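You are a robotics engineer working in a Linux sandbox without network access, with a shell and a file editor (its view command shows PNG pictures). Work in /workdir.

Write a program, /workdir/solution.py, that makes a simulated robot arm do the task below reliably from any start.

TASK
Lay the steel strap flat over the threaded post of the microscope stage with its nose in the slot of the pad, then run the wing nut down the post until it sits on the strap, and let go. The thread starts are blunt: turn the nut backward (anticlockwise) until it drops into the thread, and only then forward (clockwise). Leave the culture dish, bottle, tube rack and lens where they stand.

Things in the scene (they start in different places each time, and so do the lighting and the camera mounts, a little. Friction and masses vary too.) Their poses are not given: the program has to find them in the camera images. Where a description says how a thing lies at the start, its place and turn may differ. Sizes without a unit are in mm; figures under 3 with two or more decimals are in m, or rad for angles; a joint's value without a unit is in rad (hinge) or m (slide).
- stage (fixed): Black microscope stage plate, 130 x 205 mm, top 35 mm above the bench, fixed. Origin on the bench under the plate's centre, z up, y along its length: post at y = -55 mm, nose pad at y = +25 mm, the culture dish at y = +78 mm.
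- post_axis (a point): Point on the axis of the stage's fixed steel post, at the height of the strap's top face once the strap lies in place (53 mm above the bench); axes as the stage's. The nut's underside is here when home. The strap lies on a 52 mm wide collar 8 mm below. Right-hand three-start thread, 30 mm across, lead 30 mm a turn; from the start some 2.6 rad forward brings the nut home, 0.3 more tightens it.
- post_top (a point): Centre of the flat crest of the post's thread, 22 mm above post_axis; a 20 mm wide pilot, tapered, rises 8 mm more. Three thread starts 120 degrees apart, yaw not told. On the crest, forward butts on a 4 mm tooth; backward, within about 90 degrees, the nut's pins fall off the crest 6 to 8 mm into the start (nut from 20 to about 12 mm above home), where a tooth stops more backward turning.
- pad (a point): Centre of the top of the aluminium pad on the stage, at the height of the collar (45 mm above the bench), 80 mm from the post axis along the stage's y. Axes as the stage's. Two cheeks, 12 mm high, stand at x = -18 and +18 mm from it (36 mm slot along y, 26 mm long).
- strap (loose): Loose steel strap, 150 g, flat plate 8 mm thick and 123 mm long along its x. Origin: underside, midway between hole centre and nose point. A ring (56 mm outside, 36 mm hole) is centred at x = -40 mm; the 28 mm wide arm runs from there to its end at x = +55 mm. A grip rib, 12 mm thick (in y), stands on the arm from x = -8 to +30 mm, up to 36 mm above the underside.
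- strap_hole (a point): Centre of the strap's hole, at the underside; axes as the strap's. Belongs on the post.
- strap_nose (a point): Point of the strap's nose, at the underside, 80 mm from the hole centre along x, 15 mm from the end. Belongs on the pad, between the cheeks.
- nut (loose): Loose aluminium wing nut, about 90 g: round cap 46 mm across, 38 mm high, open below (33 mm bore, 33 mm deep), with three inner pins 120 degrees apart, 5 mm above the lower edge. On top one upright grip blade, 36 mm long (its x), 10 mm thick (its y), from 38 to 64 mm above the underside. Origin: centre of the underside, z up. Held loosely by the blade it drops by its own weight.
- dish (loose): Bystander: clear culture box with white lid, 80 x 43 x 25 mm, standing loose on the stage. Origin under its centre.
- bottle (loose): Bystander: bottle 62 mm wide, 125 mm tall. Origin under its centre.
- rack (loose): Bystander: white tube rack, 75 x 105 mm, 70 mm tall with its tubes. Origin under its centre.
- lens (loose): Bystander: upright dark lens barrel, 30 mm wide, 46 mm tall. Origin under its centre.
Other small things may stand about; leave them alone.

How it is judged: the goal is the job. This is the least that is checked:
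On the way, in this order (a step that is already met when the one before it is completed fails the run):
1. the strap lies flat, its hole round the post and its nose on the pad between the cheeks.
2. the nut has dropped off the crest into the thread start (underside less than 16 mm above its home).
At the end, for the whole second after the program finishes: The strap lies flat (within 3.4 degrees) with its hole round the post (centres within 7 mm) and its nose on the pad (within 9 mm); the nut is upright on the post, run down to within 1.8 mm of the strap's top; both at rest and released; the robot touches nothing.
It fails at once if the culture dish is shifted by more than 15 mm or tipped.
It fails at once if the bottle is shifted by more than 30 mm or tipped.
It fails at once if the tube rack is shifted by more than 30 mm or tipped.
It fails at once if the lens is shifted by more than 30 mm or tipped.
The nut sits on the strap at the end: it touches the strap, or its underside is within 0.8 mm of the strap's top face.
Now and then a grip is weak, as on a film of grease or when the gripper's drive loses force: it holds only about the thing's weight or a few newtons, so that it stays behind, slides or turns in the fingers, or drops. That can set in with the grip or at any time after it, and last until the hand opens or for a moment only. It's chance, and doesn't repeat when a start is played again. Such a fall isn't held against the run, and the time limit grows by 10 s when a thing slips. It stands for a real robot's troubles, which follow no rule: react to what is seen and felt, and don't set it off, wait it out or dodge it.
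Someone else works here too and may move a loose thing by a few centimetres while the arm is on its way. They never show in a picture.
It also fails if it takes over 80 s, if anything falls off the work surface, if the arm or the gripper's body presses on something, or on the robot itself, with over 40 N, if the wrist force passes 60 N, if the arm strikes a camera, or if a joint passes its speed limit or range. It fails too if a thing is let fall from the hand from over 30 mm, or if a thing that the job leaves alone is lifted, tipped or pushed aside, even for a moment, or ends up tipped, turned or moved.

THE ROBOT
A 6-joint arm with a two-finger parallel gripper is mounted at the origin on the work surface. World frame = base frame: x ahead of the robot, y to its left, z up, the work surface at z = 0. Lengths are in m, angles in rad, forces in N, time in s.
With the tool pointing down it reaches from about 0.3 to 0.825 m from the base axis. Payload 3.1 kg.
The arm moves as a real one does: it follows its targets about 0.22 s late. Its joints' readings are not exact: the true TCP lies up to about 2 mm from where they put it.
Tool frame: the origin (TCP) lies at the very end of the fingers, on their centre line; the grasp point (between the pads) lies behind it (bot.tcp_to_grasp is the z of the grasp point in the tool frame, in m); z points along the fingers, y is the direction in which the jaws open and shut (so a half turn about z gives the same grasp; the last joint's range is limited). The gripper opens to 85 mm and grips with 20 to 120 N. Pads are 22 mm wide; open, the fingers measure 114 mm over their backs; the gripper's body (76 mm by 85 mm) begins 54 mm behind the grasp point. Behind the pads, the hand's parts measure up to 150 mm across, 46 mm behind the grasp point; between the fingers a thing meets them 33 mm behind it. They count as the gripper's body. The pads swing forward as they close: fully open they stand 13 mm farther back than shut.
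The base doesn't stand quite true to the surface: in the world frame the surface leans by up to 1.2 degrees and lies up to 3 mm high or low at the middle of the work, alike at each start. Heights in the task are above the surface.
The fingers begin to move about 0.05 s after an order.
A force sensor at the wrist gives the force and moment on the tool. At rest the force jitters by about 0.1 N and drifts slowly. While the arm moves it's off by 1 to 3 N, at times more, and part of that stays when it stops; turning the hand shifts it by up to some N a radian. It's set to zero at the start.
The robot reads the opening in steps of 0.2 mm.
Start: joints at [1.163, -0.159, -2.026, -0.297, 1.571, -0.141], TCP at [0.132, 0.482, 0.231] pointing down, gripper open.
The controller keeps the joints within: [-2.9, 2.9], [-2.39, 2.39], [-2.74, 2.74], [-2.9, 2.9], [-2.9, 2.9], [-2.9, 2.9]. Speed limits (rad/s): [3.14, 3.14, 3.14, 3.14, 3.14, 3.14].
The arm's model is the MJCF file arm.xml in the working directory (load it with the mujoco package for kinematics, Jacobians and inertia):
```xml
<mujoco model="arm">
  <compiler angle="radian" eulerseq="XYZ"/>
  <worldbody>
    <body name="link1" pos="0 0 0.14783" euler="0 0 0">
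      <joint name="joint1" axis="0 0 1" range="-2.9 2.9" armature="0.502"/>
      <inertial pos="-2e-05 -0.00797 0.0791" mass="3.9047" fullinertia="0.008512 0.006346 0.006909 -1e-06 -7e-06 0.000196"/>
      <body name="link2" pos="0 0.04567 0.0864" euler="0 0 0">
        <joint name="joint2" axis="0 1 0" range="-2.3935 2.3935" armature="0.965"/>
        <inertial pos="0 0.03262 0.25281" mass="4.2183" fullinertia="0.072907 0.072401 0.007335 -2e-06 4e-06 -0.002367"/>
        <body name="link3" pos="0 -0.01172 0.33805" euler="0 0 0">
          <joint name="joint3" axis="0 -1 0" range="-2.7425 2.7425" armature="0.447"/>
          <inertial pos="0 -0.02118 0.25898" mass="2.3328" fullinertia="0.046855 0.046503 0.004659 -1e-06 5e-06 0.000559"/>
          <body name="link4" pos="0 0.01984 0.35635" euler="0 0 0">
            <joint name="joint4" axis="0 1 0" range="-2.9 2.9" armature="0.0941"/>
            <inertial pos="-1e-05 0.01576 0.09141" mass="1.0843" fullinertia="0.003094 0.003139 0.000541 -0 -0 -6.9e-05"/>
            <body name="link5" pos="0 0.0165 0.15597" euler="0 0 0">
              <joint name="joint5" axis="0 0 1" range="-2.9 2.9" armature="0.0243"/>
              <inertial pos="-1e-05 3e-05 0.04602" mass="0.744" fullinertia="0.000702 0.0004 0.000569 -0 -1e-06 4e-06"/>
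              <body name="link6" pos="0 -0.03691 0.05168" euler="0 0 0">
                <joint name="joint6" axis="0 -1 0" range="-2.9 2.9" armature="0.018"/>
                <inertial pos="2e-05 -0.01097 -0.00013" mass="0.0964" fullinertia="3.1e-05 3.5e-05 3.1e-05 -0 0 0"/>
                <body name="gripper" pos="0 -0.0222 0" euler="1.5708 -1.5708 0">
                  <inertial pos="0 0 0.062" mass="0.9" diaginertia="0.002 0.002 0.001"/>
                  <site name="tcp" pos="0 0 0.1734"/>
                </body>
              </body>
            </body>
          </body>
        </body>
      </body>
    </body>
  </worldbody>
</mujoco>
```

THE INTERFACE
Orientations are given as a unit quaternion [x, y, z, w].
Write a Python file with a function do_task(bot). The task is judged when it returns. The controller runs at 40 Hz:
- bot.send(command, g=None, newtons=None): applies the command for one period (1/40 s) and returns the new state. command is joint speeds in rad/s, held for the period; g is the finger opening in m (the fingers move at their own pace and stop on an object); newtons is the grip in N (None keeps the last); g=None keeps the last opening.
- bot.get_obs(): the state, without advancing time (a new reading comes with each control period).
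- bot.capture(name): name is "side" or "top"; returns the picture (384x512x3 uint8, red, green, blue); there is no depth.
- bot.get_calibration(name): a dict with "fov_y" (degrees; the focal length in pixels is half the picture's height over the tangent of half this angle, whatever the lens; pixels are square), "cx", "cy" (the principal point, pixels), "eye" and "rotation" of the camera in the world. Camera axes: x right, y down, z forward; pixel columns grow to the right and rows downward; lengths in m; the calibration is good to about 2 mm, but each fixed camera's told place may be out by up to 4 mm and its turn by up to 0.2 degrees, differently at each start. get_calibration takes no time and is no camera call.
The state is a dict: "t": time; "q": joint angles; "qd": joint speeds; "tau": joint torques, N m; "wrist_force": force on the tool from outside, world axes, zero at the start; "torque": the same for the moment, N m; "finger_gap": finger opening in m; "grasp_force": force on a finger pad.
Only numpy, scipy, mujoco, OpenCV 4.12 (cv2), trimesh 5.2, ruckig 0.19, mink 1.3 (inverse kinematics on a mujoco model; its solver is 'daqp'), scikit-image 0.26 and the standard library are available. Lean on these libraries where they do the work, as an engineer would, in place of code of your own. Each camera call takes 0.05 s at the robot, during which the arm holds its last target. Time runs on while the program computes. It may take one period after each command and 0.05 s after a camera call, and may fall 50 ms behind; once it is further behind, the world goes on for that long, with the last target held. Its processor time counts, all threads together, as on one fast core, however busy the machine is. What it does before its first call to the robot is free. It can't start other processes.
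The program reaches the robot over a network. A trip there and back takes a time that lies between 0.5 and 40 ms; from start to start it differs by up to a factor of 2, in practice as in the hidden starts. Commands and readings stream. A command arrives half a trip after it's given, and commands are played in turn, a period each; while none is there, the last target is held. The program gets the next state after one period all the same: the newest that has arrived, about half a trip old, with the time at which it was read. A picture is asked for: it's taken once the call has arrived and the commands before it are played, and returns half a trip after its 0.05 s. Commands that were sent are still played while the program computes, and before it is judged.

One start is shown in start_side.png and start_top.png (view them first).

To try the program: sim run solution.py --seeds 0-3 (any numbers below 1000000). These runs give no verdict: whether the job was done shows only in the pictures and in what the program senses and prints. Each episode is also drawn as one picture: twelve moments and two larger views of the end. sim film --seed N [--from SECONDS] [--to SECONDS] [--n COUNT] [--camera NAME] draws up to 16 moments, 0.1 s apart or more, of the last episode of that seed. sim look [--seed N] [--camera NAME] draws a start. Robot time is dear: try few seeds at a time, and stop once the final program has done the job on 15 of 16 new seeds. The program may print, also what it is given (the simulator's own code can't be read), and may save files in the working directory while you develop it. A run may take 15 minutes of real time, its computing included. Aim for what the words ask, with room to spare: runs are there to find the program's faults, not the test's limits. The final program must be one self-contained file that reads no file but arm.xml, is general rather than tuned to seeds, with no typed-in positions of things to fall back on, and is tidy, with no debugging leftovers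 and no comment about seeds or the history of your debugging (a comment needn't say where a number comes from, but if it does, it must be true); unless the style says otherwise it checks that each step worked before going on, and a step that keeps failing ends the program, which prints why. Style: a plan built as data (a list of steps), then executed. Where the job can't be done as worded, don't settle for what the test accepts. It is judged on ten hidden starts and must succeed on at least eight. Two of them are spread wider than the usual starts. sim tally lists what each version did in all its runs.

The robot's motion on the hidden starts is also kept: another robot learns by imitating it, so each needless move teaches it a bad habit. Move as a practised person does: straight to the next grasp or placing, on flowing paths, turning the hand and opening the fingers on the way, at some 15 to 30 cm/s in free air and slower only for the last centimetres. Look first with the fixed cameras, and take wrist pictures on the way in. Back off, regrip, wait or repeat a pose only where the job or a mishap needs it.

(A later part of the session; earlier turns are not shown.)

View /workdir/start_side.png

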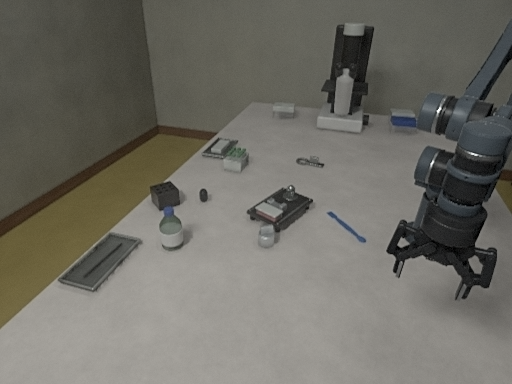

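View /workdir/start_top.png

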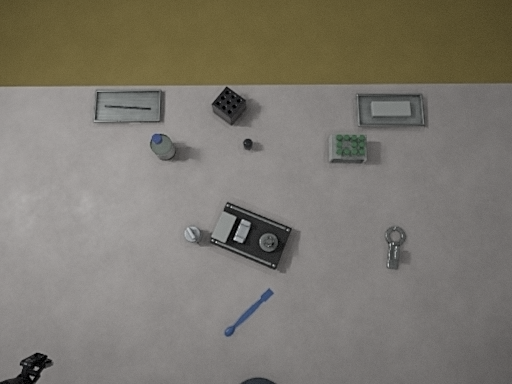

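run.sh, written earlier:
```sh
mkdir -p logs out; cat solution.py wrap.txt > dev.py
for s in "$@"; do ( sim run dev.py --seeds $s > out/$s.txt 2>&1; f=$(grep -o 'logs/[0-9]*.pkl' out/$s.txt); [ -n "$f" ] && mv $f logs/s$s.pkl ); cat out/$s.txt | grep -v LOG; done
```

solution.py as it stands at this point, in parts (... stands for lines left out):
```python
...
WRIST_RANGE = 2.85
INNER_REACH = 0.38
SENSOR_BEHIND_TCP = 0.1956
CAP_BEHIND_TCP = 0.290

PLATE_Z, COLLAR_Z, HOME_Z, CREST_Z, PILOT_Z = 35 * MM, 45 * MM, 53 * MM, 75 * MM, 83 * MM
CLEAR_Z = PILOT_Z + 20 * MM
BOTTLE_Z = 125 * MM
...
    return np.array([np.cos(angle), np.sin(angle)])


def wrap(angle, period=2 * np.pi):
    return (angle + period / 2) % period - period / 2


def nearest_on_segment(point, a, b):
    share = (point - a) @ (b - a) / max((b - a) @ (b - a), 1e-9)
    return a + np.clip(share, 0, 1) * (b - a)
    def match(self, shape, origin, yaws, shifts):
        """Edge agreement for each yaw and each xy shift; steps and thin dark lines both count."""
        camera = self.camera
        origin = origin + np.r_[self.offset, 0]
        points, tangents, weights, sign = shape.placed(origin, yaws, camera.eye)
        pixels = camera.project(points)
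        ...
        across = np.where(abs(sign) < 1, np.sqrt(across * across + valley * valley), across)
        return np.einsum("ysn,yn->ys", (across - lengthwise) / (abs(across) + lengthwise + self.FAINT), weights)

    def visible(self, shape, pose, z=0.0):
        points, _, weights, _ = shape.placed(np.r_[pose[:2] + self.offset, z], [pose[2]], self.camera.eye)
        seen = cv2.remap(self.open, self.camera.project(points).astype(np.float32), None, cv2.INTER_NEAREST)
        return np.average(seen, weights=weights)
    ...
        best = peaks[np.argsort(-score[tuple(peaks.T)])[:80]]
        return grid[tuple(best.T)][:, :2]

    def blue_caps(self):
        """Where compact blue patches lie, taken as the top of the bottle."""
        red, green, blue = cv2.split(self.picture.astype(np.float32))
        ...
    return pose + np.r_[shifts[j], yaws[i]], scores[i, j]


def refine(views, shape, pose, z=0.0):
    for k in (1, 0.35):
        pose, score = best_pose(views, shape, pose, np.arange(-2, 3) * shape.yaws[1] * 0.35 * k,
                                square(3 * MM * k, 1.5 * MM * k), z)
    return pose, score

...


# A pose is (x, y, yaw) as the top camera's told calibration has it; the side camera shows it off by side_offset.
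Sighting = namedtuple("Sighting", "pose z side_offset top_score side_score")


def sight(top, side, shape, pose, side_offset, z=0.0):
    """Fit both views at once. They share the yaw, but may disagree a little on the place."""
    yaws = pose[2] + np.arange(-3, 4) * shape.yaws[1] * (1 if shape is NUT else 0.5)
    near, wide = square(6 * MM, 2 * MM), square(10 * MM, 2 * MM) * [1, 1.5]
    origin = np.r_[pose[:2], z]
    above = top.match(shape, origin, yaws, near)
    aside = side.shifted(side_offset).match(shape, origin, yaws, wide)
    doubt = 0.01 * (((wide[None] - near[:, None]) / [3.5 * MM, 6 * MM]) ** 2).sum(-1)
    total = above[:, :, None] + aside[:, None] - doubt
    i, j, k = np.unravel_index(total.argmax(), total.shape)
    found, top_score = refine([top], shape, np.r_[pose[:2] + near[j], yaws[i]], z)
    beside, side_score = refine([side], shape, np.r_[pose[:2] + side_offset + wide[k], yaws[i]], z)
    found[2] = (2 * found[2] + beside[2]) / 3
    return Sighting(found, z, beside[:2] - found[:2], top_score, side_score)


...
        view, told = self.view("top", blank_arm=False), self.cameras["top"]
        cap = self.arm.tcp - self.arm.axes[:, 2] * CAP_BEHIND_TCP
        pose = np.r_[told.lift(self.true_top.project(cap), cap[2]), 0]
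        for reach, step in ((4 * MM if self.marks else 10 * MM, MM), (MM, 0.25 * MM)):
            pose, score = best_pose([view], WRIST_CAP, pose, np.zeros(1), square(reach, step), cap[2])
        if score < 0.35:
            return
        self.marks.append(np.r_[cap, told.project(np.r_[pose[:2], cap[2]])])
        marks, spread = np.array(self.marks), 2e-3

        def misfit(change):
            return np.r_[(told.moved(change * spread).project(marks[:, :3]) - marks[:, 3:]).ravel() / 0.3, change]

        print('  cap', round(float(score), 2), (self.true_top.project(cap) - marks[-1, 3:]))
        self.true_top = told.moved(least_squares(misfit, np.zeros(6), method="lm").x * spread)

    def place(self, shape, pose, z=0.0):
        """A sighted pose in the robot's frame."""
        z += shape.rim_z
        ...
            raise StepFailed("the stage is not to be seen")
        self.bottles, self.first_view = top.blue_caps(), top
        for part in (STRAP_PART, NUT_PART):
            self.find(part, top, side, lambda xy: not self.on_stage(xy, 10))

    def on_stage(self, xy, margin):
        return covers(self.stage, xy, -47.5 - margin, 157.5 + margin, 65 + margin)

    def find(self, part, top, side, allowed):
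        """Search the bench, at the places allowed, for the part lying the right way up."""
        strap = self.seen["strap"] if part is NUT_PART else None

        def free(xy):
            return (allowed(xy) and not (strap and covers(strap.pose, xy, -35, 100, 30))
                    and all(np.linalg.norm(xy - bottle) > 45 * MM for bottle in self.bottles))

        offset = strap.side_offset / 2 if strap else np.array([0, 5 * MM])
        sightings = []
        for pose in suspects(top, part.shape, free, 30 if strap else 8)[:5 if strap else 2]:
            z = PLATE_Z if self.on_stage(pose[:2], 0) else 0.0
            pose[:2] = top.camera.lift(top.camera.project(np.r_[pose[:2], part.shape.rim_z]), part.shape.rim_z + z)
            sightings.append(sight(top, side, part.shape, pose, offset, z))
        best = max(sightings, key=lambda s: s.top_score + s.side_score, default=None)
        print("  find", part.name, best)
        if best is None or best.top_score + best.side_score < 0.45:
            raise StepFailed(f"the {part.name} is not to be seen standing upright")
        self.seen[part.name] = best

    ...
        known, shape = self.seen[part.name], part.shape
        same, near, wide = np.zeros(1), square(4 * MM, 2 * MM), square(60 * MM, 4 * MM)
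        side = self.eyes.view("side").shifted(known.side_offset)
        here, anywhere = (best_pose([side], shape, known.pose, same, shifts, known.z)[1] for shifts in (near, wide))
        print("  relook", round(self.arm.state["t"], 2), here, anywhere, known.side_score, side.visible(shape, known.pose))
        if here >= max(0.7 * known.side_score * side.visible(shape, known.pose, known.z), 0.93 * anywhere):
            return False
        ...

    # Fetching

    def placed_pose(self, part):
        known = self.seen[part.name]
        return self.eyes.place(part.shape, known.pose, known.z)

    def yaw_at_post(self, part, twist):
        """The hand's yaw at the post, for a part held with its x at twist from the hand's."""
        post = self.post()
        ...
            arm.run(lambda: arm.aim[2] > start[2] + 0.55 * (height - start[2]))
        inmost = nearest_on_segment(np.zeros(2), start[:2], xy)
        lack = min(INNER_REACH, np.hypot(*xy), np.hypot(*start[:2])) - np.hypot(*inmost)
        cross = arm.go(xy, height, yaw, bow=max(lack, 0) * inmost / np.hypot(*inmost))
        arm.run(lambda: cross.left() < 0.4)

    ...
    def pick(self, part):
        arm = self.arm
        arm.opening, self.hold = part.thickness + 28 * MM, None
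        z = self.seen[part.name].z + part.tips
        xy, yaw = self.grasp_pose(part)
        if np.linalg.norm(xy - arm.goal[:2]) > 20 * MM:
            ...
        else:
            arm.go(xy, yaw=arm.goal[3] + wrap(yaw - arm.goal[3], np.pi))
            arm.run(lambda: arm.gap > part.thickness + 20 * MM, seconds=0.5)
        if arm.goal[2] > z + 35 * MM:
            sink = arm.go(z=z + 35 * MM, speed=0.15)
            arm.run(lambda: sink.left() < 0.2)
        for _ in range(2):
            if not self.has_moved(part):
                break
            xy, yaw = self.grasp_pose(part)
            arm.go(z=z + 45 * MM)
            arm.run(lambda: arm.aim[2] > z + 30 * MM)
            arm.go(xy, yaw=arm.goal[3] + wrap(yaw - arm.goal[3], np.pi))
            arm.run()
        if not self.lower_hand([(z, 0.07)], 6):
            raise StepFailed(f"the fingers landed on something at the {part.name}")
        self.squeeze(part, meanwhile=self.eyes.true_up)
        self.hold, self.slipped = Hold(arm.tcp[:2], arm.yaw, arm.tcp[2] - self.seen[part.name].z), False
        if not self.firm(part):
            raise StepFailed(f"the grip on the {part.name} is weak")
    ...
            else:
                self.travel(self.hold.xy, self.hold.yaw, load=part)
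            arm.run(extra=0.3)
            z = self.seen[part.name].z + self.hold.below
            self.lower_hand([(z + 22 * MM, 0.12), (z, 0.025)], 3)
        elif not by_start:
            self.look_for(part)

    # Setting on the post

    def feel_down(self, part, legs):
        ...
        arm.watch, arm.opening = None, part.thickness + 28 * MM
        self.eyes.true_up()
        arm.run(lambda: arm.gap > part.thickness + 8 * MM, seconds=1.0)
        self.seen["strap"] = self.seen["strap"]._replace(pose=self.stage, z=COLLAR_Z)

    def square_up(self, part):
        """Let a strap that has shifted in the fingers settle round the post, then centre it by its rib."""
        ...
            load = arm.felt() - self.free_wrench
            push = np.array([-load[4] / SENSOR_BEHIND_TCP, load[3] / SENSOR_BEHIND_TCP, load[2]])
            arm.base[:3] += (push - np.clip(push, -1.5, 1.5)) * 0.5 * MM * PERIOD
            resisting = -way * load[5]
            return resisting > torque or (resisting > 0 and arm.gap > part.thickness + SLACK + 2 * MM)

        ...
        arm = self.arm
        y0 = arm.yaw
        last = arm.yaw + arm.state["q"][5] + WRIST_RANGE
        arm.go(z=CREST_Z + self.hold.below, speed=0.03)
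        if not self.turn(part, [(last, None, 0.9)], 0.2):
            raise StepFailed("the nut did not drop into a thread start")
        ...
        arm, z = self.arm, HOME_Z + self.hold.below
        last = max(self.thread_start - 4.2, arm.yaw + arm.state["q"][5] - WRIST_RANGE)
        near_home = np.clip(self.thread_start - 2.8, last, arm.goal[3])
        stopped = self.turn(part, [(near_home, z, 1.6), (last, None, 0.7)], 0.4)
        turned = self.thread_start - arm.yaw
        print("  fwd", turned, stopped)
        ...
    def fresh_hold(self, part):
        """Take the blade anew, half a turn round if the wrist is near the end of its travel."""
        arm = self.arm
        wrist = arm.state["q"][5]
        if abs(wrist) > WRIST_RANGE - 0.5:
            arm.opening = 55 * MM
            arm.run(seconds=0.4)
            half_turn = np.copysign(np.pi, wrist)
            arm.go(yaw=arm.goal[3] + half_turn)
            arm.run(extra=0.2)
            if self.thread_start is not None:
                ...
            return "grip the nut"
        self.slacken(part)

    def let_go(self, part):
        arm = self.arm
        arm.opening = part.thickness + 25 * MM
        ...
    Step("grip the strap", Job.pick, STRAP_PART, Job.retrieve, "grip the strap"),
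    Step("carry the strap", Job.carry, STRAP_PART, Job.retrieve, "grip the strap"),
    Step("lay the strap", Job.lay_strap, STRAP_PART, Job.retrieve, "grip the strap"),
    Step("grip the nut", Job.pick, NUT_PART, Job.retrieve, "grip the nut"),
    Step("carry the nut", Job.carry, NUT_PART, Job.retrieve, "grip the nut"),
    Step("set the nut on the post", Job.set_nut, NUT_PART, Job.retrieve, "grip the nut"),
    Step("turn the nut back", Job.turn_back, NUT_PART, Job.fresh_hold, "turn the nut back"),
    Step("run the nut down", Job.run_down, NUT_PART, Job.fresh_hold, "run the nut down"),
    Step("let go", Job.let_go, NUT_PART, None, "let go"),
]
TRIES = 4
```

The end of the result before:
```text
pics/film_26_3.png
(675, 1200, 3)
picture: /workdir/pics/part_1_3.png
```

```bash
cd /workdir; cat > m2.txt <<'E'

def do_task(bot):
    import pickle
    np.set_printoptions(precision=2,suppress=True,linewidth=200)
    j=Job(bot);a=j.arm;j.survey(None);a.opening=.05
    p=j.post();yaw=a.wrist_angle(p[:2],0)+.8
    j.travel(p[:2],yaw);a.run(extra=.5);j.eyes.true_up();a.go(j.post()[:2],.056,speed=.1);a.run(extra=.3)
    rows=[]
    for k in range(2):
        z=a.tare();a.opening=0;a.grip=20;a.run(seconds=.3);n=heading(a.yaw+np.pi/2)
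        for _ in range(45):
            f=(a.felt()-z)[:2]@n;a.base[:2]+=n*np.clip(f,-15,15)*.4*MM*PERIOD;a.tick()
        rows.append((n,a.tcp[:2]@n,f,a.gap));j.eyes.true_up()
        a.opening=.05;a.run(seconds=.15)
        if k==0:a.go(yaw=a.goal[3]-np.pi/2);a.run(extra=.4)
    true=np.linalg.solve([r[0] for r in rows],[r[1] for r in rows])
    print('RES post',p[:2],'true-est',(true-j.post()[:2])/MM,'true-told',(true-p[:2])/MM,'f',np.array([r[2] for r in rows]),np.array([r[3] for r in rows])/MM)
    pickle.dump(dict(true=true,stage=j.stage,marks=j.eyes.marks,cal=bot.get_calibration('top')),open('logs/m2_%d.pkl'%(p[0]*1e6),'wb'))
E
cat solution.py m2.txt > m2.py; sim run m2.py --seeds 0-7 | grep -e RES -e ^seed.*ran -e Error -e stopped
```

```bash
cd /workdir; cat > a4.py <<'E'
from solution import *
import pickle,glob
np.set_printoptions(precision=2,suppress=True,linewidth=200)
M=mujoco.MjModel.from_xml_path('arm.xml');m=mujoco.MjData(M)
def capof(q):
    m.qpos[:]=q;mujoco.mj_kinematics(M,m);return m.site_xpos[0]-m.site_xmat[0].reshape(3,3)[:,2]*.29
for s in (1,2,4,5,6,7,8,9,10):
    d=pickle.load(open('logs/s%d.pkl'%s,'rb'));cam=Camera(d['cal']['top']);print('seed',s);t=np.array([l['t'] for l in d['log']])
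    for n,p,o in d['pics'][2:]:
        if n!='top':continue
        c=capof(o['q']);v=(capof(o['q']+o['qd']*.01)-c)/.01;pose=np.r_[c[:2],0];V=View(cam,p)
        for r,st in((10*MM,MM),(MM,.2*MM)):pose,sc=best_pose([V],WRIST_CAP,pose,np.zeros(1),square(r,st),c[2])
        print('  t %.2f dt %.3f'%(o['t'],o['t']-t[t<o['t']][-1]),c,'v',v/MM,'seen-fk',(pose[:2]-c[:2])/MM,'%.2f'%sc)
E
python a4.py
```

```text
seed 0: ran (12.17 s, 0.23 s of it while the program computed)
    RES post [ 0.63 -0.14] true-est [ 2.14 -1.16] true-told [-0.85 -1.48] f [ 4.51 -0.45] [29.04 28.8 ]
seed 1: ran (11.81 s, 0.23 s of it while the program computed)
    RES post [0.67 0.02] true-est [ 2.56 -2.2 ] true-told [ 5.91 -7.02] f [ 4.34 -1.35] [28.8  29.04]
seed 2: ran (11.88 s, 0.24 s of it while the program computed)
    RES post [ 0.6  -0.07] true-est [ 2.06 -2.91] true-told [-3.83 -1.75] f [ 2.93 -4.15] [29.04 29.27]
seed 3: ran (11.69 s, 0.24 s of it while the program computed)
    RES post [ 0.59 -0.01] true-est [ 2.15 -0.58] true-told [0.52 1.89] f [-2.05 -0.51] [28.8  29.04]
seed 4: ran (11.77 s, 0.22 s of it while the program computed)
    RES post [ 0.48 -0.11] true-est [-0.87 -1.36] true-told [5.06 0.04] f [0.59 6.33] [29.27 29.04]
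seed 5: ran (11.67 s, 0.22 s of it while the program computed)
    RES post [ 0.57 -0.01] true-est [ 0.26 -0.48] true-told [ 2.76 -1.17] f [0.76 1.72] [29.04 29.04]
seed 6: ran (11.8 s, 0.22 s of it while the program computed)
    RES post [0.64 0.  ] true-est [ 1.28 -0.91] true-told [3.67 1.43] f [ 0.2  -6.95] [28.8  29.04]
seed 7: ran (11.94 s, 0.23 s of it while the program computed)
    RES post [ 0.61 -0.1 ] true-est [ 1.37 -1.54] true-told [2.63 0.04] f [3.39 0.55] [28.8  29.27]
```

```text
seed 1
  t 4.38 dt 0.083 [0.57 0.34 0.3 ] v [-8.88 -3.32  1.84] seen-fk [-1.8  4.2] 0.68
  t 7.42 dt 0.083 [0.65 0.05 0.4 ] v [  7.42 -11.66 -14.67] seen-fk [-5.4  7.6] 0.56
  t 9.84 dt 0.075 [0.65 0.04 0.35] v [-0.54  0.03  0.81] seen-fk [-4.8  6.2] 0.53
  t 14.08 dt 0.083 [ 0.53 -0.39  0.33] v [ -2.78  -1.15 -15.28] seen-fk [-3.4  8. ] 0.61
  t 17.14 dt 0.083 [0.67 0.01 0.43] v [  5.25  -1.44 -15.92] seen-fk [-2.6  4.8] 0.63
  t 24.75 dt 0.083 [0.67 0.01 0.44] v [-0.01 -0.5  11.44] seen-fk [-3.   4.8] 0.66
seed 2
  t 3.92 dt 0.158 [ 0.52 -0.18  0.39] v [ 31.06 -73.15 -72.19] seen-fk [3.6 4.2] 0.57
  t 6.08 dt 0.075 [ 0.55 -0.2   0.3 ] v [-3.22  0.89 -1.15] seen-fk [ 3.4 -0.6] 0.58
  t 8.34 dt 0.083 [ 0.62 -0.03  0.39] v [ 3.64  0.15 -0.52] seen-fk [ 4.6 -1.6] 0.54
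  t 10.67 dt 0.075 [ 0.62 -0.04  0.35] v [-0.13  1.53  0.29] seen-fk [ 4.2 -0.8] 0.49
  t 14.23 dt 0.083 [0.46 0.32 0.33] v [ 0.51 -1.49  3.15] seen-fk [5.4 1.6] 0.61
  t 17.32 dt 0.083 [ 0.6  -0.07  0.42] v [ 2.03 -2.35 -0.79] seen-fk [ 4.6 -1.8] 0.58
  t 25.88 dt 0.083 [ 0.6  -0.07  0.44] v [ 0.33  0.76 10.3 ] seen-fk [ 4.4 -2. ] 0.60
seed 4
  t 3.55 dt 0.092 [0.42 0.37 0.3 ] v [-4.97 -4.95  0.38] seen-fk [-1.4 -2. ] 0.67
  t 6.77 dt 0.092 [ 0.5  -0.08  0.39] v [ 1.62 -3.6  -1.55] seen-fk [-4.8 -2. ] 0.55
  t 9.14 dt 0.100 [ 0.5  -0.08  0.35] v [ 1.02 -1.49  0.13] seen-fk [-5.4 -0.8] 0.50
  t 12.13 dt 0.092 [ 0.47 -0.27  0.33] v [-7.51  2.92 -4.6 ] seen-fk [-4.8  0. ] 0.65
  t 14.32 dt 0.092 [ 0.48 -0.11  0.43] v [-1.21  3.53 -0.84] seen-fk [-4.4 -1.2] 0.59
  t 22.69 dt 0.092 [ 0.48 -0.11  0.44] v [ 0.28 -0.56 11.66] seen-fk [-4.8 -1.8] 0.56
seed 5
  t 5.53 dt 0.092 [ 0.53 -0.31  0.3 ] v [ -5.56   0.81 -17.08] seen-fk [-2.4  0.2] 0.58
  t 8.38 dt 0.092 [0.58 0.03 0.39] v [ 4.47 -0.73  1.05] seen-fk [-3.   0.4] 0.50
  t 10.72 dt 0.100 [0.58 0.03 0.35] v [-0.28 -0.66  0.56] seen-fk [-0.8 -2.4] 0.53
  t 14.17 dt 0.092 [0.44 0.3  0.33] v [ -7.12  -0.16 -11.46] seen-fk [0.6 0.4] 0.65
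  t 16.98 dt 0.092 [ 0.57 -0.01  0.42] v [ 1.32 -1.99 -0.43] seen-fk [-1.  0.] 0.56
  t 24.82 dt 0.092 [ 0.57 -0.01  0.44] v [-0.17  6.79 10.59] seen-fk [-1.2 -0.8] 0.61
seed 6
  t 5.17 dt 0.092 [ 0.41 -0.24  0.3 ] v [-3.06  8.97  2.04] seen-fk [-2.8 -1.2] 0.67
  t 8.62 dt 0.092 [0.65 0.05 0.39] v [6.05 0.29 8.14] seen-fk [-1.4 -0.8] 0.55
  t 11.09 dt 0.100 [0.65 0.05 0.35] v [-0.2   0.04  0.34] seen-fk [-3.  -1.6] 0.50
  t 14.61 dt 0.092 [0.36 0.28 0.33] v [ 2.69 -4.16  1.31] seen-fk [-1.4 -1.4] 0.68
  t 17.62 dt 0.092 [0.64 0.01 0.42] v [ 3.78 -1.79 -0.1 ] seen-fk [-1.8 -1.8] 0.52
  t 26.09 dt 0.092 [0.64 0.01 0.44] v [-0.24 -1.05 10.39] seen-fk [-1. -1.] 0.53
seed 7
  t 3.98 dt 0.083 [0.39 0.23 0.3 ] v [ 0.18 -0.34 -0.3 ] seen-fk [-2.  -2.4] 0.59
  t 6.88 dt 0.083 [ 0.62 -0.06  0.4 ] v [  4.74  -3.67 -14.83] seen-fk [-1.6 -2.2] 0.56
  t 9.96 dt 0.075 [ 0.62 -0.06  0.35] v [-0.37 -0.81  0.39] seen-fk [-1.  -1.8] 0.53
  t 13.13 dt 0.075 [ 0.55 -0.19  0.33] v [ -2.5   -1.32 -17.44] seen-fk [-3.4 -3. ] 0.43
  t 15.06 dt 0.075 [ 0.61 -0.1   0.43] v [  6.13  -1.44 -15.49] seen-fk [-2.8 -2.8] 0.61
  t 22.66 dt 0.075 [ 0.61 -0.1   0.44] v [-0.08 -0.13 12.22] seen-fk [-2.  -1.6] 0.62
seed 8
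  t 2.41 dt 0.158 [0.36 0.38 0.36] v [  3.11  -2.53 -87.7 ] seen-fk [0.2 0.6] 0.61
  t 4.57 dt 0.083 [0.37 0.4  0.3 ] v [2.27 0.23 1.57] seen-fk [ 1.  -2.6] 0.56
  t 7.38 dt 0.083 [0.56 0.1  0.4 ] v [  5.57  -3.22 -14.35] seen-fk [ 1.6 -2.2] 0.52
  t 9.80 dt 0.075 [0.56 0.1  0.35] v [-0.35  0.27 -0.12] seen-fk [-0.8 -1. ] 0.45
  t 14.17 dt 0.083 [ 0.6  -0.38  0.33] v [-2.45 -0.58 -7.36] seen-fk [-0.6 -2. ] 0.62
  t 17.32 dt 0.083 [0.57 0.07 0.43] v [  3.43   3.51 -34.48] seen-fk [ 0.6 -3.8] 0.57
  t 25.38 dt 0.075 [0.57 0.07 0.44] v [-0.43  0.82 13.98] seen-fk [ 0.8 -3.8] 0.54
seed 9
  t 4.59 dt 0.158 [ 0.45 -0.25  0.36] v [ -1.16  -0.05 -95.76] seen-fk [ 3.8 -0.2] 0.55
  t 6.75 dt 0.083 [ 0.44 -0.26  0.3 ] v [-8.31  5.74 -5.08] seen-fk [5.2 3.4] 0.52
  t 9.46 dt 0.083 [0.49 0.06 0.4 ] v [  6.49   2.85 -16.85] seen-fk [2.8 0.8] 0.55
  t 11.77 dt 0.083 [0.49 0.06 0.35] v [-0.14  1.55  1.61] seen-fk [3.8 0. ] 0.54
  t 15.50 dt 0.083 [0.42 0.25 0.33] v [-6.23 -3.47 -6.72] seen-fk [5.8 0. ] 0.61
  t 17.91 dt 0.083 [0.5  0.03 0.43] v [  6.79  -5.57 -11.18] seen-fk [4.  2.6] 0.61
  t 25.12 dt 0.083 [0.5  0.03 0.44] v [-0.24  4.04 13.87] seen-fk [3.  0.6] 0.58
seed 10
  t 3.93 dt 0.083 [0.43 0.31 0.3 ] v [-9.22 -5.78 -2.23] seen-fk [ 2.4 -2. ] 0.66
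  t 6.99 dt 0.083 [ 0.6  -0.07  0.4 ] v [  4.01  -6.48 -15.75] seen-fk [-0.2 -2.8] 0.55
  t 10.70 dt 0.083 [ 0.6  -0.08  0.35] v [ 0.68  2.35 -0.33] seen-fk [-1.2 -3.6] 0.50
  t 14.57 dt 0.083 [ 0.38 -0.34  0.33] v [-7.93  3.27 -1.17] seen-fk [-1.6 -0.6] 0.60
  t 17.20 dt 0.083 [ 0.58 -0.11  0.43] v [  5.8    2.34 -13.6 ] seen-fk [ 0.  -3.2] 0.55
  t 24.76 dt 0.083 [ 0.58 -0.11  0.44] v [-0.62  0.89 12.09] seen-fk [-0.8 -1. ] 0.56
```

```bash
cd /workdir; cat > a5.py <<'E'
from solution import *
import pickle,glob,sys
np.set_printoptions(precision=2,suppress=True,linewidth=200)
M=mujoco.MjModel.from_xml_path('arm.xml');m=mujoco.MjData(M)
def capof(q,h):
    m.qpos[:]=q;mujoco.mj_kinematics(M,m);return m.site_xpos[0]-m.site_xmat[0].reshape(3,3)[:,2]*h
def disc(V,c,R,mode):
    a=np.linspace(0,2*np.pi,60,endpoint=False);n=np.c_[np.cos(a),np.sin(a),0*a];off=np.arange(-16,17)*.25*MM
    for it in range(2):
        at=V.camera.project(c+n[:,None]*(R+off)[None,:,None]).astype('f4')
        prof=cv2.remap(V.picture.astype('f4'),at,None,cv2.INTER_CUBIC)
        g=np.linalg.norm(prof[:,8:]-prof[:,:-8],axis=-1);o=off[4:-4];e=o[g.argmax(1)]/MM;w=np.minimum(g.max(1)/30,1)*(abs(e)<2.9)
        if mode:
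            d=(V.camera.eye-c)[:2];w=w*np.where(n[:,:2]@d/np.linalg.norm(d)>.3,mode,1)
        s=least_squares(lambda x:w*(n[:,:2]@x-e),[0,0],loss='cauchy',f_scale=.5);c=c+np.r_[s.x*MM,0]
    return c,np.median((e-n[:,:2]@s.x)[w>.5])
D=[]
for s in (0,1,2,3,4,5,6,7,8,9,10):
    d=pickle.load(open('logs/s%d.pkl'%s,'rb'));cam=Camera(d['cal']['top']);rows=[]
    for n,p,o in d['pics'][2:]:
        if n!='top':continue
        c=capof(o['q'],.289);v=(capof(o['q']+o['qd']*.01,.289)-c)/.01
        if np.linalg.norm(v)>.04:continue
        pose=np.r_[c[:2],0];V=View(cam,p)
        for r,st in((10*MM,MM),(MM,.25*MM)):pose,sc=best_pose([V],WRIST_CAP,pose,np.zeros(1),square(r,st),c[2])
        rows.append((o['q'],V,np.r_[pose[:2],c[2]]))
    D.append((cam,rows))
for mode,R in((None,0),(0,26),(0,26.5),(.3,26.5),(1e-3,26.5)):
    obs=[[(q,V.camera.project(c if mode is None else disc(V,c,R*MM,mode)[0])) for q,V,c in rows] for cam,rows in D]
    def res(x):
        out=[]
        for i,((cam,_),ob) in enumerate(zip(D,obs)):
            c=cam.moved(x[1+6*i:7+6*i]*2e-3);out+=[np.ravel([c.project(capof(q,.289+x[0]*MM))-uv for q,uv in ob])/.2]
        return np.r_[np.concatenate(out),x[1:]]
    s=least_squares(res,np.zeros(1+6*len(D)));n=len(s.fun)-6*len(D);X=s.x[1:].reshape(-1,6)
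    print(mode,R,'rms px',np.std(s.fun[:n])*.2,'dh',s.x[0],'mean',X.mean(0),'sd',X.std(0), R and np.mean([disc(V,c,R*MM,mode)[1] for _,rows in D for q,V,c in rows]))
E
python a5.py
```

```text
None 0 rms px 0.32122880892318095 dh 0.10074624706594443 mean [-0.05  0.23 -0.01 -0.13  0.08  1.08] sd [0.76 0.89 1.33 0.81 0.73 0.87] 0
0 26 rms px 0.11371842360710865 dh -0.4058361990069588 mean [-0.08  0.08 -0.    0.08  0.09  0.92] sd [0.76 0.67 0.63 0.67 0.62 0.84] -0.013856634632287392
0 26.5 rms px 0.13037554464473333 dh -1.7528067052783605 mean [ 0.03  0.05 -0.01  0.1   0.13  0.93] sd [0.75 0.69 0.62 0.73 0.67 0.8 ] -0.2430106008120165
0.3 26.5 rms px 0.10751896478946131 dh -2.3391258213261104 mean [ 0.01  0.13 -0.    0.03  0.14  0.9 ] sd [0.73 0.69 0.66 0.58 0.64 0.83] -0.09824687307020918
0.001 26.5 rms px 0.09545763158182938 dh -2.5695659863432736 mean [ 0.01  0.16 -0.    0.02  0.15  0.84] sd [0.73 0.69 0.69 0.53 0.62 0.9 ] -0.05686700596516789
```

```bash
cd /workdir; cat >> a5.py <<'E'
T=[pickle.load(open(f,'rb')) for f in glob.glob('logs/m2_*.pkl')]
for h in(.2866,):
  out=[]
  for cam,rows in D[:8]:
    t=[t for t in T if np.allclose(t['cal']['eye'],cam.eye)][0]
    mk=np.array([np.r_[capof(q,h),V.camera.project(disc(V,c,26.5*MM,.3)[0])] for q,V,c in rows]);r=[]
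    for n in(1,2,len(mk)):
        ch=least_squares(lambda x:np.r_[(cam.moved(x*1.5e-3).project(mk[:n,:3])-mk[:n,3:]).ravel()/.2,x],np.zeros(6)).x*1.5e-3
        est=cam.moved(ch).lift(cam.project(np.r_[t['stage'][:2],.045]),.045);r+=list((t['true']-est)/MM)
    out.append(np.r_[t['true'],r])
  out=np.array(out);print(out,out.mean(0),out.std(0),sep='\n')
E
sed -i 's/^for mode,R in(.*/for mode,R in():/' a5.py; python a5.py
```

```text
[[ 0.63 -0.14  2.09 -1.56  2.6  -1.75  3.   -1.65]
 [ 0.67  0.01  3.47 -2.17  2.68 -1.09  2.59 -1.31]
 [ 0.6  -0.07  0.81 -2.46  1.1  -2.32  1.24 -2.06]
 [ 0.59 -0.01  1.41  0.18  1.18 -0.27  1.18 -0.76]
 [ 0.48 -0.11  4.34 -1.75  1.88 -1.05  1.44 -1.01]
 [ 0.57 -0.02  0.24 -1.3   0.84 -1.53  1.23 -1.63]
 [ 0.64  0.01  1.9  -0.73  1.57 -0.11  1.72  0.  ]
 [ 0.61 -0.1  -0.04 -2.93 -0.02 -2.14 -0.41 -2.41]]
[ 0.6  -0.06  1.78 -1.59  1.48 -1.28  1.5  -1.35]
[0.05 0.06 1.43 0.93 0.85 0.76 0.96 0.71]
```

```bash
cd /workdir; python - <<'E'
s=open('solution.py').read()
def rep(a,b,n=1):
    global s
    assert s.count(a)==n,(a,s.count(a)); s=s.replace(a,b)
def cut(a,b,new):
    global s
    i=s.index(a);j=s.index(b,i);s=s[:i]+new+s[j:]
rep("CAP_BEHIND_TCP = 0.290\n","""CAP_BEHIND_TCP, CAP_RADIUS = 0.2866, 26.5 * MM
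# From a place as the trued camera gives it to where the joints must put the TCP, outwards and
# anticlockwise about the base; measured by centring the fingers on the post.
AIM_OFFSET = (1.5 * MM, -1.3 * MM)
""")
rep("PLATE_Z, COLLAR_Z, HOME_Z, CREST_Z, PILOT_Z = 35 * MM, 45 * MM,","COLLAR_Z, HOME_Z, CREST_Z, PILOT_Z = 45 * MM,")
# no raised sightings
rep('"pose z side_offset top_score side_score"','"pose side_offset top_score side_score"')
rep("Sighting(found, z, beside","Sighting(found, beside")
rep("side_offset, z=0.0):","side_offset):");rep("origin = np.r_[pose[:2], z]\n    above","origin = np.r_[pose[:2], 0]\n    above")
rep("yaws[i]], z)","yaws[i]])",2)
rep("def refine(views, shape, pose, z=0.0)","def refine(views, shape, pose)");rep("1.5 * MM * k), z)","1.5 * MM * k))")
rep("def visible(self, shape, pose, z=0.0)","def visible(self, shape, pose)");rep("self.offset, z]","self.offset, 0]")
s=s.replace(", known.z)",")").replace("self.seen[part.name].z + ","").replace(" - self.seen[part.name].z","")
cut("        sightings = []\n","        best = max(sightings","""        poses = suspects(top, part.shape, free, 30 if strap else 8)[:5 if strap else 2]
        sightings = [sight(top, side, part.shape, pose, offset) for pose in poses]
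""")
rep("def find(self, part, top, side, allowed):","def find(self, part, top, side, allowed=lambda xy: True):")
rep("self.find(part, top, side, lambda xy: not self.on_stage(xy, 10))","self.find(part, top, side)")
cut("    def on_stage(","    def find(","")
rep("return (allowed(xy) and not (strap and covers(strap.pose, xy, -35, 100, 30))","return (allowed(xy) and not covers(self.stage, xy, -58, 168, 75)\n                    and not (strap and covers(strap.pose, xy, -35, 100, 30))")
rep("side_score < 0.45","side_score < 0.48")
rep("is not to be seen standing upright","is not to be seen the right way up on the bench")
rep('''        self.seen["strap"] = self.seen["strap"]._replace(pose=self.stage, z=COLLAR_Z)\n''','''        self.seen["strap"] = self.seen["strap"]._replace(pose=self.stage)\n''')
cut("    def placed_pose(","    def yaw_at_post",'''    def placed_pose(self, part):
        return self.eyes.place(part.shape, self.seen[part.name].pose)

''')
rep("    def blue_caps(self):",'''    def disc_centre(self, centre, radius):
        """Sharpen a level disc's centre by fitting its rim; the near side, which runs into its wall, counts less."""
        outward = np.c_[heading(np.linspace(0, 2 * np.pi, 60, endpoint=False)).T, np.zeros(60)]
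        steps = np.arange(-16, 17) * 0.25
        near_side = outward[:, :2] @ unit((self.camera.eye - centre)[:2]) > 0.3
        picture = self.picture.astype(np.float32)
        for _ in range(2):
            at = self.camera.project(centre + outward[:, None] * (radius + steps * MM)[:, None])
            profiles = cv2.remap(picture, at.astype(np.float32), None, cv2.INTER_CUBIC)
            contrast = np.linalg.norm(profiles[:, 8:] - profiles[:, :-8], axis=-1)
            edge = steps[4:-4][contrast.argmax(1)]
            weight = np.minimum(contrast.max(1) / 30, 1) * (abs(edge) < 2.9) * np.where(near_side, 0.3, 1)
            fit = least_squares(lambda xy: weight * (outward[:, :2] @ xy - edge), [0, 0], loss="cauchy",
                                f_scale=0.5, xtol=1e-3, ftol=1e-3)
            centre = centre + np.r_[fit.x * MM, 0]
        return centre

    def blue_caps(self):''')
rep("def wrap(angle","def unit(vector):\n    return vector / max(np.linalg.norm(vector), 1e-9)\n\n\ndef wrap(angle")
cut("        for reach, step in ((4 * MM","        if score < 0.35","""        pose, score = best_pose([view], WRIST_CAP, pose, np.zeros(1), square((5 if self.marks else 11) * MM, MM), cap[2])
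""")
rep("told.project(np.r_[pose[:2], cap[2]])])","told.project(view.disc_centre(np.r_[pose[:2], cap[2]], CAP_RADIUS))])")
rep("np.array(self.marks), 2e-3","np.array(self.marks), 1.6e-3");rep(".ravel() / 0.3",".ravel() / 0.2")
cut("    def place(self, shape","\n\n# ------",'''    def place(self, shape, pose):
        """A sighted pose, in the frame of the joints' readings."""
        xy = self.true_top.lift(self.cameras["top"].project(np.r_[pose[:2], shape.rim_z]), shape.rim_z)
        bearing = np.arctan2(xy[1], xy[0])
        return np.r_[xy + AIM_OFFSET[0] * heading(bearing) + AIM_OFFSET[1] * heading(bearing + np.pi / 2), pose[2]]
''')
rep("max(lack, 0) * inmost / np.hypot(*inmost)","max(lack, 0) * unit(inmost)")
rep("        z = part.tips\n","        hover = part.tips + 42 * MM\n")
rep("""        if arm.goal[2] > z + 35 * MM:
            sink = arm.go(z=z + 35 * MM, speed=0.15)""","""        if arm.goal[2] > hover:
            sink = arm.go(z=hover, speed=0.15)""")
rep("""            arm.go(z=z + 45 * MM)
            arm.run(lambda: arm.aim[2] > z + 30 * MM)
""","""            arm.go(z=hover)
            arm.run(lambda: arm.aim[2] > hover - 10 * MM)
""")
rep("self.lower_hand([(z, 0.07)], 6)","self.lower_hand([(part.tips, 0.08)], 6)")
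rep("""            z = self.hold.below
            self.lower_hand([(z + 22 * MM, 0.12), (z, 0.025)], 3)
        elif not by_start:
""","""            self.lower_hand([(self.hold.below + 22 * MM, 0.12), (self.hold.below, 0.025)], 3)
        elif np.linalg.norm(arm.tcp[:2] - self.over_post(part)[0]) < 10 * MM:
            return self.take_up_on_post(part)
        elif not by_start:
""")
cut("    # Setting on the post","    # Turning",'''    def take_up_on_post(self, part):
        """The part fell with the hand over the post: feel whether it has landed there. Names the step to go on from."""
        arm = self.arm
        arm.opening = part.thickness + 28 * MM
        xy, yaw = self.over_post(part)
        arm.go(xy, yaw=yaw)
        arm.run(seconds=0.5)
        try:
            if part is STRAP_PART:
                self.square_up(part)
                return "let go of the strap"
            self.lower_hand([(CREST_Z + self.hold.below, 0.02)], 3)
            self.squeeze(part)
            self.slacken(part)
            return "turn the nut back"
        except StepFailed:
            return self.look_for(part)

    # Setting on the post

    def contact(self, part, zero):
        """The force on the held part, and where on its underside it acts, from the centre of its hole."""
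        arm = self.arm
        load = np.mean(list(arm.wrenches)[-5:], 0) - zero
        to_sensor = np.r_[-self.rim_in_hand(part)[0] * heading(arm.yaw), SENSOR_BEHIND_TCP + self.hold.below]
        moment = load[3:] + np.cross(to_sensor, load[:3])
        return load[:3], np.array([-moment[1], moment[0]]) / max(load[2], 1.0)

    def feel_down(self, legs, zero):
        """Lower the held part through legs of (underside height, speed); the height at which it touches, if it does."""
        arm, below = self.arm, self.hold.below
        arm.chain([dict(z=z + below, speed=speed) for z, speed in legs if z + below < arm.goal[2]])

        def touching():
            load = arm.felt() - zero
            if np.linalg.norm(load[:3]) < 1.0:
                zero[:] += 0.1 * load
            return load[2] > 2.2 or np.hypot(*load[:2]) > 5

        if not arm.run(touching, extra=0.2):
            return None
        arm.halt()
        arm.base[2] = arm.tcp[2] - 0.3 * MM
        height = arm.tcp[2] - below
        arm.run(seconds=3 * PERIOD)
        return height

    def slide_off(self, part, zero):
        """Slide the part off what it rests on; False if it is pushed back instead, being centred already.

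        A hole caught on the post must move towards the contact; the strap's nose, caught on a cheek, away from it.
        """
        arm, post = self.arm, self.post()
        across = heading(post[2] + np.pi / 2)
        begin, course = arm.tcp[:2], np.zeros(2)
        for _ in range(120):
            force, point = self.contact(part, zero)
            if force[2] < 1.5 and np.hypot(*force[:2]) < 3:
                print("  slid", round(arm.state["t"], 2), (arm.tcp[:2] - begin) / MM, (arm.aim[:2] - begin) / MM)
                arm.base[:2] = arm.tcp[:2] + 0.8 * MM * unit(course)
                return True
            if sideways(force):
                way = unit(force[:2])
            elif part is STRAP_PART and point @ heading(post[2]) > 50 * MM:
                way = -np.sign(point @ across) * across
            else:
                way = unit(point)
            if way @ course < -3:
                break
            course += way
            arm.base[:2] += way * 5 * MM * PERIOD
            arm.tick()
        print("  stuck", round(arm.state["t"], 2), (arm.tcp[:2] - begin) / MM, (arm.aim[:2] - begin) / MM, force, point / MM)
        arm.base[:2] = (arm.tcp[:2] + begin) / 2
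        return False

    def lay_strap(self, part):
        legs = [(CREST_Z - 4 * MM, 0.025), (COLLAR_Z + 5 * MM, 0.04), (COLLAR_Z - 8 * MM, 0.012)]
        zero = self.arm.tare()
        for _ in range(6):
            height = self.feel_down(legs, zero)
            if height is None:
                raise StepFailed("the strap met no collar")
            print("  touch", round(self.arm.state["t"], 2), round(height / MM, 1), *self.contact(part, zero))
            pushed_aside = sideways(self.contact(part, zero)[0])
            if height < COLLAR_Z + 4 * MM and not pushed_aside:
                return
            round_post = height < CREST_Z - 6 * MM
            if (round_post and self.slipped) or (not self.slide_off(part, zero) and round_post):
                return self.square_up(part)
        raise StepFailed("the strap does not go over the post")

    def square_up(self, part):
        """Let a strap that has shifted in the fingers settle round the post, then centre it by its rib."""
        arm = self.arm
        arm.watch, arm.opening = None, part.thickness + 16 * MM
        arm.run(seconds=0.4)
        flat = self.lower_hand([(COLLAR_Z + self.hold.below, 0.025)], 3)
        self.squeeze(part)
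        if not flat:
            raise StepFailed("the strap does not lie flat")

    def release_strap(self, part):
        arm = self.arm
        arm.watch, arm.opening = None, part.thickness + 28 * MM
        arm.tick()
        self.eyes.true_up()
        if not arm.run(lambda: arm.gap > part.thickness + 8 * MM, seconds=1.0):
            raise StepFailed("the fingers did not open")
        self.seen["strap"] = self.seen["strap"]._replace(pose=self.stage)

    def set_nut(self, part):
        """Lower the nut until its pins, not its rim, bear on the post; let go sooner, it would tilt and jam."""
        zero = self.arm.tare()
        for _ in range(6):
            height = self.feel_down([(CREST_Z - 3 * MM, 0.02)], zero)
            print("  touch", round(self.arm.state["t"], 2), height and round(height / MM, 1), *self.contact(part, zero))
            if height is None or height < CREST_Z - MM or not self.slide_off(part, zero):
                return self.slacken(part)
        raise StepFailed("the nut does not go over the post")

''')
rep("def nearest_on_segment","def sideways(force):\n    return np.hypot(*force[:2]) > max(1.5 * force[2], 2.5)\n\n\ndef nearest_on_segment")
rep('''    Step("grip the nut", Job.pick''','''    Step("let go of the strap", Job.release_strap, STRAP_PART, None, "let go of the strap"),
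    Step("grip the nut", Job.pick''')
rep('Step("let go", Job.let_go, NUT_PART, None, "let go")','Step("let go of the nut", Job.release_nut, NUT_PART, None, "let go of the nut")');rep("def let_go","def release_nut")
rep("arm.go(z=CREST_Z + self.hold.below, speed=0.03)","arm.go(z=min(arm.goal[2], CREST_Z + self.hold.below), speed=0.03)")
rep("(last, None, 0.7)], 0.4)","(last, None, 0.7)], 0.3)")
rep("""            resisting = -way""","""            if way < 0 and load[2] > 15:
                raise StepFailed("the nut does not sink as it turns", "turn the nut back")
            resisting = -way""")
rep("""        wrist = arm.state["q"][5]
        if abs(wrist) > WRIST_RANGE - 0.5:
            arm.opening = 55 * MM
            arm.run(seconds=0.4)
""","""        wrist = arm.state["q"][5]
        arm.opening = 55 * MM
        arm.go(z=max(arm.goal[2], arm.tcp[2]) + 3 * MM * (arm.felt()[2] - self.free_wrench[2] > 5))
        arm.run(seconds=0.4)
        if abs(wrist) > WRIST_RANGE - 0.5:
""")
open('solution.py','w').write(s)
s=open('wrap.txt').read()
s=s.replace("""    try:_do(b)
    except Exception:print(traceback.format_exc())
    cal={n:bot.get_calibration(n) for n in('top','side')}
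    for n in('top','side'):b.capture(n)
""","""    cal={n:bot.get_calibration(n) for n in('top','side')}
    try:
        _do(b)
        for n in('top','side'):b.capture(n)
    except BaseException:print(traceback.format_exc())
""")
open('wrap.txt','w').write(s)
E
sed -i 's/grep -v LOG/grep -v -e LOG -e Sighting -e drawn -e "^1 run" -e printed -e " cap " -e "s  survey" -e "  grip 0.0[01]/; s/; done$/"; done/' run.sh; cat run.sh
bash run.sh 3 11 12 13 14 15
```

```text
mkdir -p logs out; cat solution.py wrap.txt > dev.py
for s in "$@"; do ( sim run dev.py --seeds $s > out/$s.txt 2>&1; f=$(grep -o 'logs/[0-9]*.pkl' out/$s.txt); [ -n "$f" ] && mv $f logs/s$s.pkl ); cat out/$s.txt | grep -v -e LOG -e Sighting -e drawn -e "^1 run" -e printed -e " cap " -e "s  survey" -e "  grip 0.0[01]"; done
seed 3: ran (28.96 s, 0.32 s of it while the program computed)
  peaks (forces smoothed over 0.04 s; joint_speed as a share of its limit): {'wrist_N': 12.29, 'joint_speed': 0.6}; upsets: ['strap was moved 25 mm at 1.3 s']
      0.2 s  grip the strap
      relook 2.53 0.11129391 0.39905626 0.46499193 1.0
      moved [-0.0125  0.0205 -0.0504] 0.114572555 0.66390383 0.6363651204021225 [np.float64(1.0), np.float64(0.44525940250275853)]
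      relook 3.51 0.37634778 0.37634778 0.4679839 0.8420475134395081
      4.7 s  carry the strap
      trim [-0.1771  0.1872] [-1.3766  0.2645  2.9663]
      7.9 s  lay the strap
      touch 10.2 43.2 [-1.0389  0.1968  6.1282] [-0.025   0.0103]
     10.2 s  let go of the strap
     10.4 s  grip the nut
      relook 12.35 0.34759146 0.34759146 0.3420262 1.0
     13.7 s  carry the nut
      trim [-0.0106  0.0326] [ 0.5442 -0.4514  4.6144]
     16.0 s  set the nut on the post
      touch 17.05 76.7 [-1.3816  0.4575  7.2566] [-0.0087 -0.0116]
      stuck 18.12 [-2.3663  0.3575] [-5.854 -2.12 ] [ 2.3919 -0.1016 10.4403] [-2.264   5.9929]
     18.3 s  turn the nut back
      back 0.06521655228549017
     18.8 s  run the nut down
      fwd 3.453398660247831 False
    'run the nut down' failed: the wrist ran out of travel before the nut was tight
     25.7 s  run the nut down
      fwd 3.575618319671725 True
     26.4 s  let go of the nut
    Done: the strap is laid and the nut is tight on it.
seed 11: ran (25.68 s, 0.23 s of it while the program computed)
  peaks (forces smoothed over 0.04 s; joint_speed as a share of its limit): {'wrist_N': 14.69, 'joint_speed': 0.61}
      0.2 s  grip the strap
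      relook 2.83 0.38439494 0.38439494 0.380727 1.0
      4.1 s  carry the strap
      trim [ 0.188 -0.692] [-3.6707  0.9762  1.1531]
      6.4 s  lay the strap
      touch 8.65 44.1 [-1.0911 -0.1591  6.8334] [-0.0043  0.0335]
      8.7 s  let go of the strap
      8.8 s  grip the nut
      relook 11.75 0.22494042 0.21947432 0.26167786 1.0
     13.1 s  carry the nut
      trim [ 0.0363 -0.0122] [-0.3274  0.6372  4.4056]
     16.4 s  set the nut on the post
      touch 17.59 73.3 [-0.409   0.1846  3.5774] [-0.0073 -0.0079]
     17.8 s  turn the nut back
      back 1.3463539509226878
     19.7 s  run the nut down
      fwd 3.486372047631466 True
     23.1 s  let go of the nut
    Done: the strap is laid and the nut is tight on it.
seed 12: ran (29.17 s, 0.23 s of it while the program computed)
  peaks (forces smoothed over 0.04 s; joint_speed as a share of its limit): {'wrist_N': 13.59, 'joint_speed': 0.5}
      0.2 s  grip the strap
      relook 4.51 0.3345967 0.3537671 0.36768687 1.0
      5.8 s  carry the strap
    'carry the strap' failed: the grip on the strap gave way
      8.9 s  grip the strap
      relook 9.22 0.2679777 0.2652889 0.36768687 0.8016507790670955
      9.8 s  carry the strap
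      trim [-0.9891  0.8107] [ 0.3968 -0.236   4.9024]
     12.9 s  lay the strap
      touch 15.02 46.2 [-1.2588 -0.6627  6.1852] [0.0013 0.0577]
     15.0 s  let go of the strap
     15.2 s  grip the nut
      relook 17.1 0.4767204 0.4767204 0.49960902 1.0
     18.4 s  carry the nut
      trim [-0.0151  0.0703] [ 0.2253 -0.105   5.1354]
     21.0 s  set the nut on the post
      touch 22.14 None [ 0.0649  0.0189 -0.1181] [-0.0173 -0.005 ]
     22.3 s  turn the nut back
      back 0.3758238009234035
     23.2 s  run the nut down
      fwd 3.4786743826913025 True
     26.5 s  let go of the nut
    Done: the strap is laid and the nut is tight on it.
seed 13: ran (31.03 s, 0.39 s of it while the program computed)
  peaks (forces smoothed over 0.04 s; joint_speed as a share of its limit): {'wrist_N': 6.44, 'joint_speed': 0.53}; upsets: ['strap was moved 32 mm at 3.5 s']
      0.1 s  grip the strap
      relook 4.64 0.062390655 0.36812708 0.4278239 1.0
      moved [-0.0185 -0.0265 -0.0092] 0.09778033 0.43820137 0.48595563002738407 [np.float64(1.0), np.float64(0.12976827268734484)]
      relook 5.63 0.38465178 0.38410747 0.38904145 1.0
      6.9 s  carry the strap
      trim [-0.7392 -0.9715] [-1.9422  1.1766  2.9291]
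     10.2 s  lay the strap
      touch 12.37 45.0 [-0.8183  0.0694  5.5383] [-0.0065  0.0367]
     12.4 s  let go of the strap
     12.5 s  grip the nut
      relook 14.68 0.2849031 0.29957306 0.3453461 1.0
     16.0 s  carry the nut
    'carry the nut' failed: the grip on the nut gave way
     17.4 s  grip the nut
      relook 17.74 0.16490471 0.18784076 0.3453461 0.5553138405817799
      moved [ 0.      0.0065 -0.4228] 0.16490471 0.19790003 0.19065928245642158 [np.float64(0.5520817702091796), np.float64(0.0)]
      relook 19.18 0.24121386 0.23816958 0.19790003 0.7985342801079157
     20.4 s  carry the nut
      trim [-0.0052 -0.0058] [-2.4481 -0.381   1.7468]
     22.9 s  set the nut on the post
      touch 24.07 None [ 0.0766  0.0118 -0.0608] [-0.0166 -0.0026]
     24.3 s  turn the nut back
      back 0.30355575308586535
     25.0 s  run the nut down
      fwd 3.5411817949200555 True
     28.4 s  let go of the nut
    Done: the strap is laid and the nut is tight on it.
seed 14: ran (26.05 s, 0.22 s of it while the program computed)
  peaks (forces smoothed over 0.04 s; joint_speed as a share of its limit): {'wrist_N': 16.57, 'joint_speed': 0.7}
      0.1 s  grip the strap
      relook 3.17 0.41333035 0.41333035 0.42873663 1.0
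      4.5 s  carry the strap
      trim [ 0.0563 -0.2466] [0.1058 1.8121 5.1978]
      7.3 s  lay the strap
      touch 8.34 74.9 [-6.3911  1.4003 12.3941] [-0.0034  0.0172]
      slid 10.02 [-2.6825  2.8908] [-2.1214  8.3205]
      touch 11.64 44.9 [-1.0228  0.0101  7.054 ] [-0.0396  0.0426]
     11.6 s  let go of the strap
     11.8 s  grip the nut
      relook 13.88 0.4158967 0.4136421 0.41578567 1.0
     15.2 s  carry the nut
      trim [ 0.0095 -0.0032] [-0.9426  0.1122  3.2961]
     17.7 s  set the nut on the post
      touch 18.88 None [-0.1718  0.1247 -0.0269] [ 0.014  -0.0111]
     19.1 s  turn the nut back
      back 0.5413790587060452
     20.1 s  run the nut down
      fwd 3.4849153013391803 True
     23.4 s  let go of the nut
    Done: the strap is laid and the nut is tight on it.
seed 15: ran (27.59 s, 0.24 s of it while the program computed)
  peaks (forces smoothed over 0.04 s; joint_speed as a share of its limit): {'wrist_N': 10.86, 'joint_speed': 0.5}
      0.2 s  grip the strap
      relook 2.86 0.5703554 0.5703554 0.6037749 1.0
      4.2 s  carry the strap
      trim [-0.8654 -0.4018] [-0.0529  2.7087  4.9499]
      6.9 s  lay the strap
      touch 9.11 44.8 [-0.7122  0.1085  6.191 ] [-0.0226  0.0254]
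      9.1 s  let go of the strap
      9.3 s  grip the nut
      relook 11.58 0.31936902 0.31043708 0.33863503 1.0
     12.9 s  carry the nut
      trim [0.0845 0.0049] [-2.4372  1.3237  1.5917]
     15.8 s  set the nut on the post
      touch 16.85 76.6 [-1.6933 -0.1035  8.0082] [0.0023 0.0049]
      stuck 18.85 [-0.2848  1.918 ] [-2.0832  9.8213] [-0.3627 -2.4607 10.8341] [-4.9316 -0.4878]
     19.1 s  turn the nut back
      back 1.8904095284644091
     21.6 s  run the nut down
      fwd 3.52416963683489 True
     25.0 s  let go of the nut
    Done: the strap is laid and the nut is tight on it.
```

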